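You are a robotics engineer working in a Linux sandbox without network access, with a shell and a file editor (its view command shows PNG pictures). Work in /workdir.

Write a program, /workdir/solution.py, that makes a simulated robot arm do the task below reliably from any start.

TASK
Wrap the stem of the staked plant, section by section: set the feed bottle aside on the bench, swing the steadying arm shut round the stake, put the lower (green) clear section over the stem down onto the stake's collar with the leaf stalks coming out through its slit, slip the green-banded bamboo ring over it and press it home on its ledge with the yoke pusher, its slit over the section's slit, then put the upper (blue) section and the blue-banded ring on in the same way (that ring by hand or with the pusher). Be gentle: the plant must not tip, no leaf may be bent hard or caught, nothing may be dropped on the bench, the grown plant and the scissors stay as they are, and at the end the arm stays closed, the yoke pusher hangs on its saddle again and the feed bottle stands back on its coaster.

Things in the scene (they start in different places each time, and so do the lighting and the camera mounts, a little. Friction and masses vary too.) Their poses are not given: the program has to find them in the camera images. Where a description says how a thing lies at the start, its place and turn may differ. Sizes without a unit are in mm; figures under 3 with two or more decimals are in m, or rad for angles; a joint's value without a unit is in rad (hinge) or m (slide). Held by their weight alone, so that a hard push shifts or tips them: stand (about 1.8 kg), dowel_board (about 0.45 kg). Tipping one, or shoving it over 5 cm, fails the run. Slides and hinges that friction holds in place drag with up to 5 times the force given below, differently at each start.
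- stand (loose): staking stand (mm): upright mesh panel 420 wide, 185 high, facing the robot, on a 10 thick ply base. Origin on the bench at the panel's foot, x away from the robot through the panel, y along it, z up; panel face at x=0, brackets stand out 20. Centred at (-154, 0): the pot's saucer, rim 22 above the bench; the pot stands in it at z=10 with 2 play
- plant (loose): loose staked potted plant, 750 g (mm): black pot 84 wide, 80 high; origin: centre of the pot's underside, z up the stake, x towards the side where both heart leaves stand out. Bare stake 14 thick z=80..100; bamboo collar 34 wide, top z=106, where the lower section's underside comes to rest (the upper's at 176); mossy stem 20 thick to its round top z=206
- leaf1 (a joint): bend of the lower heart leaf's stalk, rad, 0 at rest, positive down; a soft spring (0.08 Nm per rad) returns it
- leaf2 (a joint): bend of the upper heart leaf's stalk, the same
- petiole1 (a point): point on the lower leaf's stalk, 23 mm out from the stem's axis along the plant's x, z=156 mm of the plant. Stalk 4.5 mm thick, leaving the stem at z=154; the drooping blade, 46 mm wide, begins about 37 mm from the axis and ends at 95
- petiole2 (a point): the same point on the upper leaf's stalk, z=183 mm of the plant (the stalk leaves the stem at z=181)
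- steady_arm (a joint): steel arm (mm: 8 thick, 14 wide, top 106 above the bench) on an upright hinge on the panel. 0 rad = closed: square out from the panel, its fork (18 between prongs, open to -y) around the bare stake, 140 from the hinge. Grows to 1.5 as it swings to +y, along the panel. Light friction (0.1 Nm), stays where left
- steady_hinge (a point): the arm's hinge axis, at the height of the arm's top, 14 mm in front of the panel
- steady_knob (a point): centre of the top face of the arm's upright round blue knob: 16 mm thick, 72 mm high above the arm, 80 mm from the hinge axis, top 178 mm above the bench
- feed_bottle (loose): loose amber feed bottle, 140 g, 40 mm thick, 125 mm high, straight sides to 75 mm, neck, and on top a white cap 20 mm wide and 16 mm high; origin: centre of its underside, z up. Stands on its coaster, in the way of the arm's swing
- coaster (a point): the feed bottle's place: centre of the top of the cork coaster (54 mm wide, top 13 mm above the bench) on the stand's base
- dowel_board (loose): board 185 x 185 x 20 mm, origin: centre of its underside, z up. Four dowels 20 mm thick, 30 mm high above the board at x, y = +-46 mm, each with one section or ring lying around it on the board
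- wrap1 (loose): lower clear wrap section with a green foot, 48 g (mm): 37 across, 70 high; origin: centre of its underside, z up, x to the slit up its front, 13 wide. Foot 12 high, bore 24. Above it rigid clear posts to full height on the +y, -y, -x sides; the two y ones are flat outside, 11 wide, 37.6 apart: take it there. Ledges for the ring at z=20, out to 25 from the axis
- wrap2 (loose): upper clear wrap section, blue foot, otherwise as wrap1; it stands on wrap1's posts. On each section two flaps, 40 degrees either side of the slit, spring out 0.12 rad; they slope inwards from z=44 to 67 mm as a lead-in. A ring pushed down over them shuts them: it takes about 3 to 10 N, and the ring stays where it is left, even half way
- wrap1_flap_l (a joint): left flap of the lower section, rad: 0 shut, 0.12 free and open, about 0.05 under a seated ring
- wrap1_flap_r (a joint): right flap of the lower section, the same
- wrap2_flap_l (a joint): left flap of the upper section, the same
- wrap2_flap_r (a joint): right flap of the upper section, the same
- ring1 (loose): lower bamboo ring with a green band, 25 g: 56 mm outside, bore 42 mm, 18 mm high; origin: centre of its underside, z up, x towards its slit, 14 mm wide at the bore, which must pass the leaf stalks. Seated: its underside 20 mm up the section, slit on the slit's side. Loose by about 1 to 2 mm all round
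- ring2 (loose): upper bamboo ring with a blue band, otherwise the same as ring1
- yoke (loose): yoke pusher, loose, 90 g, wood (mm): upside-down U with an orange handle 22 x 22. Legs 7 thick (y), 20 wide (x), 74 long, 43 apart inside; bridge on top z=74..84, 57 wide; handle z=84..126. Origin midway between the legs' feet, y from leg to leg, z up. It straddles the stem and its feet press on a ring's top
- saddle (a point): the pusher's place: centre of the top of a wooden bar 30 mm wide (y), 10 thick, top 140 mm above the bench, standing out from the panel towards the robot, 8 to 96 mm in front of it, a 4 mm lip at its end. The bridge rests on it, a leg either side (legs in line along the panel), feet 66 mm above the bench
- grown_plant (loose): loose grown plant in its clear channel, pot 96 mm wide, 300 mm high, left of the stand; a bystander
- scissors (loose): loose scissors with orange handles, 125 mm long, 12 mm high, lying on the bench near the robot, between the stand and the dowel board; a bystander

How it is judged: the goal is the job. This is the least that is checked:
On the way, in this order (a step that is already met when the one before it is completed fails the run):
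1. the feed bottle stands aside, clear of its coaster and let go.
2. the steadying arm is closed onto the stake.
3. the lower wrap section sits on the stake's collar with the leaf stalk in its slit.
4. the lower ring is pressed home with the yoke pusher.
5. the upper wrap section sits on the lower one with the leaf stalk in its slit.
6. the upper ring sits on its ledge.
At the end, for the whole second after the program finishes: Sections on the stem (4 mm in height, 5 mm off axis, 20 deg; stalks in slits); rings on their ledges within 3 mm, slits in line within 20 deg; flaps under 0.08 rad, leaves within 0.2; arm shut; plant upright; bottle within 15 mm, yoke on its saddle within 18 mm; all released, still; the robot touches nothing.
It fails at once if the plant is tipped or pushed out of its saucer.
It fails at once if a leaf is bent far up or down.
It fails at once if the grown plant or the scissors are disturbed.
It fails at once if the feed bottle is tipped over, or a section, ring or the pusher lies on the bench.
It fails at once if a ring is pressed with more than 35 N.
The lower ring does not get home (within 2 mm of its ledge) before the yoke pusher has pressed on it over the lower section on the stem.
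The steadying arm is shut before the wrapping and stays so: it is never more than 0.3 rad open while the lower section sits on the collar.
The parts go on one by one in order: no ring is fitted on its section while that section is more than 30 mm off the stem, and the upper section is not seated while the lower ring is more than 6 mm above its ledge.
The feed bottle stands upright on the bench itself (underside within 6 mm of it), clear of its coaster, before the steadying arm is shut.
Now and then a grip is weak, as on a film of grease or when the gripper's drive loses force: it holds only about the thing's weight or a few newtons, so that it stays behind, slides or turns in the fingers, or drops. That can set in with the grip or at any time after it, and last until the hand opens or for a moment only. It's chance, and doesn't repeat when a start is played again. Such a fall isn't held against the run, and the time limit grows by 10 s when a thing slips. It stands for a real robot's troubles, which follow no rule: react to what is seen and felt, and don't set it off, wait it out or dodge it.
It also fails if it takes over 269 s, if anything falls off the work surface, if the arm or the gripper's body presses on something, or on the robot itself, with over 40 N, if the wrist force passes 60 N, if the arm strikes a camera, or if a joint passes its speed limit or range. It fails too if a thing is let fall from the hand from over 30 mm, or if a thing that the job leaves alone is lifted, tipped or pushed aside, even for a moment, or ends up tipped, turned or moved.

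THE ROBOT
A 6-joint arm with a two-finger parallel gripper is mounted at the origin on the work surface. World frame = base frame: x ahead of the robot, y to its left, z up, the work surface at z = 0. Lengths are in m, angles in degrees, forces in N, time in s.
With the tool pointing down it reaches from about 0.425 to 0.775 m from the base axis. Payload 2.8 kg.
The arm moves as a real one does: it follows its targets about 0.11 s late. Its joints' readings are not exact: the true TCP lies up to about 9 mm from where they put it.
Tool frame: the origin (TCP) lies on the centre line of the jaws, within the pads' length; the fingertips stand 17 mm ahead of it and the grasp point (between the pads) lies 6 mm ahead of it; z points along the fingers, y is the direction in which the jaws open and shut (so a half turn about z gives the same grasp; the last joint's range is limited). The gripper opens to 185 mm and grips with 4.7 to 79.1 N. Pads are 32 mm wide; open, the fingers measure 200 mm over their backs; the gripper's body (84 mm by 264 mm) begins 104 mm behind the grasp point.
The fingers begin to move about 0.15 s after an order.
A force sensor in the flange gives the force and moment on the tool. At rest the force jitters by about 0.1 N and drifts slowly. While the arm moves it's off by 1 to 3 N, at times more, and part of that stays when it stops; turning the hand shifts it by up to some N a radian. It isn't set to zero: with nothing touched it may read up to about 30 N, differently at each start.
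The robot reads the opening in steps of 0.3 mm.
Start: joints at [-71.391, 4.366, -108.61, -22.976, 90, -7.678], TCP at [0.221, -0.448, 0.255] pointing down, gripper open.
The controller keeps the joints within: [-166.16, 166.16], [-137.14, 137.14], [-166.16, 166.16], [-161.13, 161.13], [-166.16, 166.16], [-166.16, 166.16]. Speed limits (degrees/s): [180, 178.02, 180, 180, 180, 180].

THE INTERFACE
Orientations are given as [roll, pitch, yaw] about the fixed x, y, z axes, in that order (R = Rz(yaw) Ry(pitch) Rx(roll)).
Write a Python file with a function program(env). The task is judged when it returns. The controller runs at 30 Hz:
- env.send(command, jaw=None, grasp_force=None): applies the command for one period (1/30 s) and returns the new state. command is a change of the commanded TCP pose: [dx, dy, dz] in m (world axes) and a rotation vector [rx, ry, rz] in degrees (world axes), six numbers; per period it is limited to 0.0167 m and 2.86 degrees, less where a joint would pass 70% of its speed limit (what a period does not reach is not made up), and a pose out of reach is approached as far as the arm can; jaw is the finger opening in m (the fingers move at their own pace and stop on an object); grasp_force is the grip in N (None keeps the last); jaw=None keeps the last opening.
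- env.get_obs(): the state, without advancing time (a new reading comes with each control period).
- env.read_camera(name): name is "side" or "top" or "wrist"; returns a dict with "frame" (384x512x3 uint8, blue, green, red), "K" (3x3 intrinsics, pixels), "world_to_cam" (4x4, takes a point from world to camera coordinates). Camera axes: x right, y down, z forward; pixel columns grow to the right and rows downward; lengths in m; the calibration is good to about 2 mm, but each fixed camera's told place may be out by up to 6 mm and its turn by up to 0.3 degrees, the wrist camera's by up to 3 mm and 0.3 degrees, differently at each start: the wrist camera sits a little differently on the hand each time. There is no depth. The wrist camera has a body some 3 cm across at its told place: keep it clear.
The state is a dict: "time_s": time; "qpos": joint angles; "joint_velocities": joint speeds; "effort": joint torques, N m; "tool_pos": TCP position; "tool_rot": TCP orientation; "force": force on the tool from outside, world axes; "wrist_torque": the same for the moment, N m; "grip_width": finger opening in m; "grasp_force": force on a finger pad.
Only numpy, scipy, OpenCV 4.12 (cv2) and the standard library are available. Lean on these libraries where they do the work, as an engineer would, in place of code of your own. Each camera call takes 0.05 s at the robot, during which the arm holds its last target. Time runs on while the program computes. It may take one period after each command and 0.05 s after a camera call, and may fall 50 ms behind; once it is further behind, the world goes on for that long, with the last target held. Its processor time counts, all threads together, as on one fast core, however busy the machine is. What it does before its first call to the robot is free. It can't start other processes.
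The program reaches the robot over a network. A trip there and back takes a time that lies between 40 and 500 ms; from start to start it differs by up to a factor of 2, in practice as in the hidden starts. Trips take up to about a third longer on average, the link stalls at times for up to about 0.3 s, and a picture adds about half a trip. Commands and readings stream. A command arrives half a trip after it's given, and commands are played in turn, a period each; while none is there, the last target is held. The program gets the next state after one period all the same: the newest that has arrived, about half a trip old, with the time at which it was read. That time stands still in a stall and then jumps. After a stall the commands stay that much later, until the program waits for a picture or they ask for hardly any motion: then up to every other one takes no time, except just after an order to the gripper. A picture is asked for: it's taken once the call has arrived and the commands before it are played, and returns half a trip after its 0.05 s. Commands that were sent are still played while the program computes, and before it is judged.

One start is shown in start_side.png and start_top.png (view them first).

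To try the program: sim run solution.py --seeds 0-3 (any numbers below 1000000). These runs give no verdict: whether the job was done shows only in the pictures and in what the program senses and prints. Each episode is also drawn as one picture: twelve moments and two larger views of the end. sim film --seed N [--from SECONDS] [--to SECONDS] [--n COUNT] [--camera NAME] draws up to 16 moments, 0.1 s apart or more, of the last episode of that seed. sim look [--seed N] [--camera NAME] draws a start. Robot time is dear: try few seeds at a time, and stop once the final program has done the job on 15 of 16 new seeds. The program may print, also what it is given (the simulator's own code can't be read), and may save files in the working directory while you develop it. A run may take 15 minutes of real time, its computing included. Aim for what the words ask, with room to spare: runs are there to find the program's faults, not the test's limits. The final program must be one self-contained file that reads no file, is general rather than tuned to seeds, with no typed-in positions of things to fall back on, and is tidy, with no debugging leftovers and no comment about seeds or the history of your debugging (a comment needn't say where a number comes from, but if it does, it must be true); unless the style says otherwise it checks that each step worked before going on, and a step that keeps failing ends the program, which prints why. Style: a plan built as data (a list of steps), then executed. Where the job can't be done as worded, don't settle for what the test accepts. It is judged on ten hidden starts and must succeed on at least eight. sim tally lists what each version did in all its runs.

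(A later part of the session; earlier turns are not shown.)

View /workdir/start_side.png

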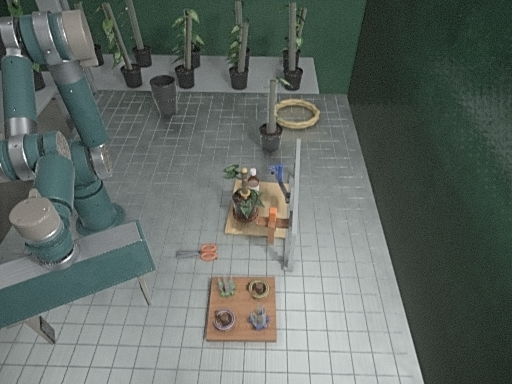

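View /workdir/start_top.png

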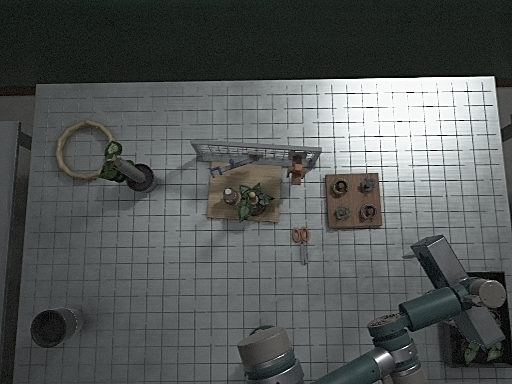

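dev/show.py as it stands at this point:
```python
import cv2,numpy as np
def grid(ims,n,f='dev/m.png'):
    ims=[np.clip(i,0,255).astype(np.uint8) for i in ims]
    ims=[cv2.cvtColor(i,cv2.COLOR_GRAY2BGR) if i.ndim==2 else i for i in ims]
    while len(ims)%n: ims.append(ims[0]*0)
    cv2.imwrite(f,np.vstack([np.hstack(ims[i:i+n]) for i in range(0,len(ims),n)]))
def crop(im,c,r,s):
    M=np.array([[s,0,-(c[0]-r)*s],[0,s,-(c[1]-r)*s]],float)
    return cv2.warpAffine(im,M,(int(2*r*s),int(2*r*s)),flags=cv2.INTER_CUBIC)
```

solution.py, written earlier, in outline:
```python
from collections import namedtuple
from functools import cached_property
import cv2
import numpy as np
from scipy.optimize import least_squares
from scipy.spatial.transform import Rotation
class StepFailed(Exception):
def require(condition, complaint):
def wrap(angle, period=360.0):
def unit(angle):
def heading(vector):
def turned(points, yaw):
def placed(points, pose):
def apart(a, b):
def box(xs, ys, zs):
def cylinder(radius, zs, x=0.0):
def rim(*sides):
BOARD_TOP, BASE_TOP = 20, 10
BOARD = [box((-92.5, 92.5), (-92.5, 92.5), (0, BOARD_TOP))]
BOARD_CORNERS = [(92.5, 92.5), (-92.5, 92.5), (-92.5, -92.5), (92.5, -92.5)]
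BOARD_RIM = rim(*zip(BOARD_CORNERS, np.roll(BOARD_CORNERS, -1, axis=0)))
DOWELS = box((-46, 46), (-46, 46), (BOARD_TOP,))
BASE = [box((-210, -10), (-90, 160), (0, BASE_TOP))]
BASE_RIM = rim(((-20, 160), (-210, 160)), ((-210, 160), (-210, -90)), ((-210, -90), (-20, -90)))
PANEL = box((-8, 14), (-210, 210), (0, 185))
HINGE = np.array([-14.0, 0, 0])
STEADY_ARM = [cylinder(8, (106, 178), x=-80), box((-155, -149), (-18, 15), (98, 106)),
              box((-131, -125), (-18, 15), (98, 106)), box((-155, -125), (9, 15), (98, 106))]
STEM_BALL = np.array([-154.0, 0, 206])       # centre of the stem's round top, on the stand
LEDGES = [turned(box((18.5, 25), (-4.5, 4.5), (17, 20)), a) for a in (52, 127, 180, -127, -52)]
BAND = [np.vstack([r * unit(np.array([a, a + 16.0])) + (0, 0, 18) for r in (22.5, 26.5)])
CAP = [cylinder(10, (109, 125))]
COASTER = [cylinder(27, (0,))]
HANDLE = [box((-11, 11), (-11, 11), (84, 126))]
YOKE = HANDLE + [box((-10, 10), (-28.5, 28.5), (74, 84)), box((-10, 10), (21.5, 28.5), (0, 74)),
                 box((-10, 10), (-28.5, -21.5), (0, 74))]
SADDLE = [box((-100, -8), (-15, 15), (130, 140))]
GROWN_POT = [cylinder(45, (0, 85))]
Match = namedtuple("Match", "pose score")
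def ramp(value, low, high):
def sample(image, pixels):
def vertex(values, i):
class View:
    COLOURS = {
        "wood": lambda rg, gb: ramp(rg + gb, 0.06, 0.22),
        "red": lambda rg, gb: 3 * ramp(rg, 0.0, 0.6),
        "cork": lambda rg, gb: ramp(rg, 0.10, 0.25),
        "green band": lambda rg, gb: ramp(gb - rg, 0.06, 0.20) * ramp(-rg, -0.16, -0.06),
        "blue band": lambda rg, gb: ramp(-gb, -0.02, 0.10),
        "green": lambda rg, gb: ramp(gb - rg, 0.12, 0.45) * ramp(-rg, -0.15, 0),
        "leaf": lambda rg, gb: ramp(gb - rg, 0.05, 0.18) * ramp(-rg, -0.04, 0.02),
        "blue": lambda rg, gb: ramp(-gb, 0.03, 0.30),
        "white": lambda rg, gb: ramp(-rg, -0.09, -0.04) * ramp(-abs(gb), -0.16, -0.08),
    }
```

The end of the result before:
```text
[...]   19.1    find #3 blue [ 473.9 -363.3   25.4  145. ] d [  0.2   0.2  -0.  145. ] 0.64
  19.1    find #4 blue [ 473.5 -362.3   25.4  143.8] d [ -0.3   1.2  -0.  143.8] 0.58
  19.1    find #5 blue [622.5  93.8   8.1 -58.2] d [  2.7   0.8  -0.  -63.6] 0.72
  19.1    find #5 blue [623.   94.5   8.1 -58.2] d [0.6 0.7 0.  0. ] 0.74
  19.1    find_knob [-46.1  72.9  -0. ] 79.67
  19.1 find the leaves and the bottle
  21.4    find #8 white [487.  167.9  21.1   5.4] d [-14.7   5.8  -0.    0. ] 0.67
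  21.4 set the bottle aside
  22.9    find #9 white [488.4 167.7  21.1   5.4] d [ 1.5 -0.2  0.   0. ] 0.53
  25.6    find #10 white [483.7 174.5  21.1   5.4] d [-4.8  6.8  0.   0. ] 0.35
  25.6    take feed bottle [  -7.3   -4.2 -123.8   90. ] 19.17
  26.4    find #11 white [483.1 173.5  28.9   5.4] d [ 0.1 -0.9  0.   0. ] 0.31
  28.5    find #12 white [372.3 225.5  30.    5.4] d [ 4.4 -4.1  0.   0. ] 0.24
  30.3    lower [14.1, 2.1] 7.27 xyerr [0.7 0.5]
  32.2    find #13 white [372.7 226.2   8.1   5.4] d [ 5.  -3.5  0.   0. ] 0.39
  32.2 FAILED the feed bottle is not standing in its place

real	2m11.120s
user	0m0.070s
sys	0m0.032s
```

```bash
cd /workdir; cat > dev/ov.py <<'E'
import sys,glob,os;sys.path.insert(0,'dev');sys.path.insert(0,'.')
from show import *;from solution import *;import pickle
np.set_printoptions(precision=1,suppress=True,linewidth=200)
def load(tag):
    f=max(glob.glob('data/run_*%s*.pkl'%('' if tag=='last' else tag)),key=os.path.getmtime);return pickle.load(open(f,'rb'))
def tile(R,i,r=75,size=400):
    c=R['shots'][i];F=[f for f in R['finds'] if f[0]==i];v=View(c,c.get('cam',told_pose(c)));s=size/2/r
    ctr=v.project(placed(np.vstack(F[-1][1]).mean(0),F[-1][4])) if F and r<150 else np.array([285,215. if r<150 else 192])
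    im=np.clip(crop(c['frame'],ctr,r,s)*1.3,0,255).astype(np.uint8);im=cv2.resize(im,(size,size))
    for f in F[-1:]:
        for so in f[1]:
            cv2.polylines(im,[cv2.convexHull(np.int32((v.project(placed(so,f[4]))-ctr+r)*s))],True,(0,0,255),1)
    cv2.putText(im,'#%d %.0fs %s'%(i,c['t'],'%.2f'%F[-1][5] if F else ''),(4,18),0,.6,(0,255,255),2);return im
def ticks(R,a,b,n=3):
    T=[t for t in R['ticks'] if a<=t[0]['time_s']<=b];f0=T[0][0]['force'];m0=T[0][0]['wrist_torque']
    for o,g,tr in T[::n]: print('%.2f z%.1f'%(o['time_s'],o['tool_pos'][2]*1e3),'e',o['tool_pos']*1e3-g[:3],'tr',tr[:3],'F',o['force']-f0,'M',(o['wrist_torque']-m0)*10,'w%.1f g%.1f'%(o['grip_width']*1e3,o['grasp_force']))
if __name__=='__main__':
    R=load(sys.argv[1])
    if sys.argv[2]=='t': ticks(R,float(sys.argv[3]),float(sys.argv[4]),int(sys.argv[5]))
    else: grid([tile(R,i,int(sys.argv[4]) if len(sys.argv)>4 else 75) for i in range(int(sys.argv[2]),min(int(sys.argv[3])+1,len(R['shots'])))],5)
E
python3 dev/ov.py last 5 14; python3 dev/ov.py last t 9 12.5 2;  python3 dev/ov.py last t 28.5 31.5 3
```

View /workdir/dev/m.png

```text
9.01 z92.6 e [ 2.9 -2.9 35.4] tr [0. 0. 0.] F [0. 0. 0.] M [0. 0. 0.] w0.3 g0.0
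9.07 z81.3 e [ 2.5 -2.6 26.3] tr [0. 0. 0.] F [0.  0.1 0.4] M [0.  0.1 0.3] w0.3 g0.0
9.13 z70.2 e [ 2.  -2.1 15.2] tr [0. 0. 0.] F [-0.1  0.5  0.6] M [0.1 0.1 0.4] w0.3 g0.0
9.20 z62.4 e [ 1.6 -1.7  7.4] tr [0. 0. 0.] F [0.4 0.7 0.4] M [-0.1  0.   0.4] w0.3 g0.0
9.28 z58.3 e [ 1.3 -1.3  3.3] tr [0. 0. 0.] F [-0.4  0.9 -0.4] M [-0.   0.1  0.1] w0.3 g0.0
9.32 z57.7 e [ 1.3 -1.4  2.7] tr [0. 0. 0.] F [-0.4  0.9  1. ] M [-0.1  0.2  0.4] w0.3 g0.0
9.41 z58.0 e [ 1.5 -1.6  3. ] tr [0. 0. 0.] F [-0.   0.7  1.7] M [-0.1  0.   0.3] w0.3 g0.0
9.45 z57.9 e [ 1.4 -1.5  3.7] tr [-0.2  0.2  0. ] F [-0.1  0.3  1.5] M [-0.   0.1  0.4] w0.3 g0.0
9.54 z57.7 e [ 1.2 -1.2  4.3] tr [-0.3  0.3  0. ] F [0.1 0.7 1.1] M [-0.   0.   0.4] w0.3 g0.0
9.61 z57.3 e [ 1.  -1.1  4.7] tr [-0.4  0.4  0. ] F [-0.   0.6  1.9] M [-0.2 -0.   0.4] w0.3 g0.0
9.67 z56.5 e [ 0.8 -0.9  4.7] tr [-0.5  0.5  0. ] F [0.5 0.3 1.5] M [-0.3  0.1  0.2] w0.3 g0.0
9.74 z55.1 e [ 0.4 -0.4  4.1] tr [-0.6  0.6  0. ] F [0.2 0.3 2.3] M [-0.2  0.1  0.3] w0.3 g0.0
9.79 z54.2 e [ 0.1 -0.2  4. ] tr [-0.6  0.6  0. ] F [-0.4 -0.2  1.6] M [-0.2  0.1  0.3] w0.3 g0.0
9.88 z52.9 e [-0.2  0.1  3.5] tr [-0.6  0.6  0. ] F [-0.3  0.4  1.3] M [-0.3  0.1  0.3] w0.3 g0.0
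9.93 z52.1 e [-0.3  0.2  3.5] tr [-0.6  0.6  0. ] F [0.1 0.6 1.1] M [-0.3  0.1  0.4] w0.3 g0.0
10.01 z51.2 e [-0.3  0.2  3.4] tr [-0.5  0.6  0. ] F [0.1 0.1 1. ] M [-0.1  0.1  0.2] w0.3 g0.0
10.06 z50.6 e [-0.3  0.3  3.6] tr [-0.5  0.6  0. ] F [0.3 0.3 1.4] M [-0.1  0.   0.2] w0.3 g0.0
10.12 z49.8 e [-0.3  0.3  3.6] tr [-0.5  0.6  0. ] F [0.2 0.3 2. ] M [-0.1 -0.   0.3] w0.3 g0.0
10.20 z48.9 e [-0.3  0.2  3.5] tr [-0.4  0.5  0. ] F [0.8 0.1 1.7] M [-0.2 -0.1  0.4] w0.3 g0.0
10.28 z48.0 e [-0.3  0.2  3.4] tr [-0.4  0.5  0. ] F [ 0.3 -0.1  1. ] M [-0.2 -0.1  0.2] w0.3 g0.0
10.32 z47.3 e [-0.3  0.2  3.5] tr [-0.4  0.5  0. ] F [0.2 0.  1.8] M [-0.   0.   0.3] w0.3 g0.0
10.40 z46.4 e [-0.2  0.2  3.4] tr [-0.4  0.5  0. ] F [0.4 0.4 1.4] M [-0.2 -0.2  0.2] w0.3 g0.0
10.47 z45.6 e [-0.2  0.1  3.4] tr [-0.3  0.5  0. ] F [0.4 0.5 1.5] M [-0.1  0.   0.3] w0.3 g0.0
10.54 z44.7 e [-0.2  0.1  3.3] tr [-0.3  0.4  0. ] F [-0.   0.4  1.2] M [-0.2  0.1  0.4] w0.3 g0.0
10.59 z44.1 e [-0.2  0.1  3.5] tr [-0.3  0.4  0. ] F [0.2 0.4 1.1] M [-0.2 -0.1  0.2] w0.3 g0.0
10.68 z43.1 e [-0.1  0.1  3.3] tr [-0.3  0.4  0. ] F [-0.   0.2  1.2] M [-0.2  0.1  0.4] w0.3 g0.0
10.74 z42.4 e [-0.1  0.   3.4] tr [-0.3  0.4  0. ] F [-2.4  3.1  9.8] M [7.2 7.7 0.1] w0.3 g4.9
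10.81 z42.4 e [ 0.4 -0.5 -0.7] tr [-0.3  0.4  0. ] F [-3.3  3.5 13.6] M [7.9 7.9 0.3] w0.3 g6.2
10.86 z42.3 e [ 0.8 -0.8 -5.6] tr [-0.3  0.4  0. ] F [-3.5  4.8 17.7] M [9.5 9.5 0.2] w0.3 g8.1
10.94 z42.3 e [  1.  -1. -15.] tr [-0.3  0.4  0. ] F [-1.7  2.9 14.7] M [5.8 4.9 0.2] w0.3 g6.7
11.01 z42.4 e [  0.2  -0.2 -27.6] tr [-0.3  0.4  0. ] F [ 1.  -0.8  1.5] M [-1.9 -1.8  0.3] w0.3 g0.4
11.06 z43.3 e [ -1.4   1.3 -41.6] tr [-0.3  0.4  0. ] F [-0.3  0.3 -0.2] M [-0.3 -0.1  0.3] w0.3 g0.0
11.12 z47.4 e [ -3.2   3.1 -52.7] tr [-0.3  0.4  0. ] F [ 0.1  0.3 -1. ] M [-0.   0.2  0.1] w0.3 g0.0
11.20 z60.0 e [ -3.9   3.8 -54.1] tr [-0.3  0.4  0. ] F [-0.6  0.3 -0.2] M [-0.2  0.1  0.2] w0.3 g0.0
11.28 z76.2 e [ -3.3   3.2 -49.1] tr [-0.3  0.4  0. ] F [0.  0.8 0.5] M [-0.3 -0.   0.4] w0.3 g0.0
11.34 z91.9 e [ -2.6   2.5 -40.6] tr [-0.3  0.4  0. ] F [-0.2  1.7  1. ] M [-0.3 -0.1  0.4] w0.3 g0.0
11.41 z106.9 e [ -2.    1.9 -28.1] tr [-0.3  0.4  0. ] F [0.6 0.4 0.3] M [-0.3 -0.   0.4] w0.3 g0.0
11.47 z119.5 e [ -1.4   1.3 -16.1] tr [-0.3  0.4  0. ] F [ 0.6 -0.4  1.2] M [-0.3 -0.   0.2] w0.3 g0.0
11.54 z128.5 e [ -0.9   0.9 -12.2] tr [-0.3  0.4  0. ] F [-0.8  0.4  2.4] M [-0.4  0.1  0.6] w0.3 g0.0
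11.59 z132.1 e [ -0.8   0.7 -18.1] tr [-0.3  0.4  0. ] F [-0.4  0.2  2.4] M [-0.3  0.   0.4] w0.3 g0.0
11.68 z133.7 e [ -1.5   1.4 -29.8] tr [-0.3  0.4  0. ] F [ 0.2 -0.4 -0.2] M [-0.4  0.   0.2] w0.3 g0.0
11.73 z135.7 e [ -2.3   2.2 -43.6] tr [-0.3  0.4  0. ] F [ 0.4  0.1 -1.6] M [-0.4  0.1  0.2] w5.5 g0.0
11.80 z142.4 e [ -2.7   2.6 -53.8] tr [-0.3  0.4  0. ] F [ 0.   0.4 -1. ] M [-0.3  0.   0.3] w16.2 g0.0
11.87 z153.9 e [ -2.6   2.5 -58.9] tr [-0.3  0.4  0. ] F [-0.6  0.4 -0.2] M [-0.4  0.   0.2] w28.6 g0.0
11.94 z171.0 e [ -2.1   2.  -56.5] tr [-0.3  0.4  0. ] F [ 0.5 -0.4  0.5] M [-0.4 -0.1  0.2] w42.6 g0.0
12.01 z188.2 e [ -1.6   1.5 -50.9] tr [-0.3  0.4  0. ] F [ 1.6 -1.1  0.5] M [-0.4 -0.1  0.3] w54.9 g0.0
12.06 z201.2 e [ -1.2   1.1 -45.3] tr [-0.3  0.4  0. ] F [0.4 0.6 1.3] M [-0.4 -0.1  0.3] w64.3 g0.0
12.14 z221.3 e [ -0.6   0.5 -27.7] tr [-0.3  0.4  0. ] F [0.2 0.9 1.2] M [-0.4 -0.1  0.3] w79.9 g0.0
12.21 z234.2 e [ -0.4  -0.8 -14.8] tr [-0.3  0.4  0. ] F [0.3 0.7 3. ] M [-0.3 -0.1  0.2] w92.6 g0.0
12.27 z242.3 e [-0.5 -4.  -6.8] tr [-0.3  0.4  0. ] F [0.2 0.8 2. ] M [-0.3 -0.   0.5] w103.7 g0.0
12.34 z247.4 e [-1.1 -8.8 -1.9] tr [-0.3  0.4  0. ] F [ 0.7 -0.4  1.8] M [-0.4 -0.2  0.4] w117.6 g0.0
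12.41 z247.8 e [ -2.8 -14.7  -1.7] tr [-0.3  0.4  0. ] F [-0.8 -0.4  0.6] M [-0.5  0.5  0.4] w130.3 g0.0
12.47 z248.5 e [ -3.7 -21.8  -1.2] tr [-0.3  0.4  0. ] F [-0.3 -0.1  0.8] M [-0.6  0.5  0.2] w141.0 g0.0
28.71 z153.8 e [ 0.2 -0.1  1.7] tr [-0.1  0.4  0. ] F [0. 0. 0.] M [0. 0. 0.] w19.2 g35.0
28.81 z153.8 e [ 0.2 -0.1  4.2] tr [-0.1  0.4  0. ] F [ 0.1 -0.5  0.1] M [0.1 0.2 0.2] w19.2 g35.0
28.90 z154.1 e [0.6 0.  7. ] tr [-0.2  0.4  0. ] F [-0.2  0.6  0.6] M [0.3 0.1 0.1] w19.2 g35.0
28.98 z153.0 e [0.7 0.1 8.4] tr [-0.3  0.4  0. ] F [-0.3  0.2  1.2] M [ 0.2  0.1 -0. ] w19.2 g35.0
29.11 z148.9 e [ 0.2 -0.1  6.8] tr [-0.4  0.4  0. ] F [-0.2  0.4  0.1] M [-0.   0.1 -0.1] w19.2 g35.0
29.21 z145.7 e [-0.  -0.2  6.1] tr [-0.4  0.5  0. ] F [-0.9  0.1  0.6] M [0.1 0.  0. ] w19.2 g35.0
29.31 z143.0 e [-0.1 -0.3  5.4] tr [-0.4  0.5  0. ] F [-1.5 -0.2  1.4] M [ 0.   0.1 -0.1] w19.2 g35.0
29.41 z140.6 e [-0.1 -0.3  4. ] tr [-0.4  0.5  0. ] F [-0.8  0.5  0.8] M [ 0.1 -0.1 -0. ] w19.2 g35.0
29.50 z138.5 e [-0.3 -0.2  2.9] tr [-0.4  0.6  0. ] F [-0.8  0.5  0.9] M [-0.2  0.1  0.1] w19.2 g35.0
29.61 z137.3 e [-0.3 -0.   2.7] tr [-0.3  0.6  0. ] F [-0.4  0.   1.3] M [ 0.   0.1 -0. ] w19.2 g35.0
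29.71 z136.6 e [-0.1  0.2  2.9] tr [-0.3  0.6  0. ] F [-0.4 -0.1  1.3] M [-0.  0.  0.] w19.2 g35.0
29.80 z135.7 e [-0.1  0.2  3.1] tr [-0.2  0.6  0. ] F [-1.  -0.3  0.7] M [0.1 0.1 0. ] w19.2 g35.0
29.91 z134.5 e [-0.1  0.2  2.9] tr [-0.2  0.5  0. ] F [-0.5 -0.1  0.8] M [0.  0.1 0. ] w19.2 g35.0
30.01 z133.5 e [-0.2  0.2  2.9] tr [-0.2  0.5  0. ] F [-0.6  0.3  1.5] M [-0.1  0.1  0.1] w19.2 g35.0
30.11 z132.6 e [-0.1  0.2  2.9] tr [-0.2  0.5  0. ] F [-1.5 -0.1  1.5] M [-0.2  0.2 -0.1] w19.2 g35.0
30.21 z131.5 e [-0.1  0.2  2.9] tr [-0.2  0.4  0. ] F [-0.7  0.6  0.4] M [ 0.1  0.1 -0. ] w19.2 g35.0
30.31 z131.1 e [0.4 0.4 3.5] tr [-0.2  0.4  0. ] F [-2.3 -0.1  7.8] M [-0.9  4.1 -0.1] w19.2 g35.0
30.39 z131.1 e [ 1.1  0.7 -0. ] tr [-0.2  0.4  0. ] F [-2.8  0.1 13.2] M [-1.9  6.7 -0. ] w19.2 g35.1
30.51 z131.0 e [ 1.6  0.9 -0. ] tr [-0.2  0.4  0. ] F [-1.8 -0.5 14.2] M [-2.   6.7  0. ] w19.2 g35.1
30.61 z131.1 e [0.6 0.5 0. ] tr [-0.2  0.4  0. ] F [ 0.1  0.9 11.2] M [ 1.  -2.3  0.1] w19.2 g35.0
30.71 z131.2 e [0.4 0.4 0.1] tr [-0.2  0.4  0. ] F [ 0.6  0.8 11.5] M [ 1.4 -4.3  0.1] w19.2 g35.0
30.81 z131.0 e [ 0.2  0.4 -0.1] tr [-0.2  0.4  0. ] F [-0.1  0.2  4.6] M [ 0.5 -1.  -0.1] w20.5 g0.0
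30.90 z130.0 e [-0.9 -0.1 -1.1] tr [-0.2  0.4  0. ] F [-0.8 -0.2  1.8] M [0.  0.2 0.1] w33.5 g0.0
31.01 z129.7 e [-1.4 -0.3 -1.4] tr [-0.2  0.4  0. ] F [-0.5 -0.   1.8] M [0. 0. 0.] w47.8 g0.0
31.11 z130.1 e [-1.5 -0.3 -1. ] tr [-0.2  0.4  0. ] F [-0.6  0.3  1.4] M [ 0.1 -0.  -0. ] w49.7 g0.0
31.18 z130.4 e [-1.5 -0.3 -0.7] tr [-0.2  0.4  0. ] F [-0.6  0.3  1.8] M [ 0.1 -0.1  0.1] w50.0 g0.0
31.29 z130.9 e [-1.1 -0.2 -1.2] tr [-0.2  0.4  0. ] F [-0.7 -0.4  2. ] M [ 0.  -0.2  0.2] w50.0 g0.0
31.41 z131.5 e [-0.6  0.  -6.2] tr [-0.2  0.4  0. ] F [-0.4 -0.5  1.9] M [ 0.2 -0.1 -0.2] w50.0 g0.0
31.50 z132.2 e [ -0.9  -0.1 -14.4] tr [-0.2  0.4  0. ] F [-1.3 -0.5  1.4] M [ 0.   0.  -0.1] w50.0 g0.0
```

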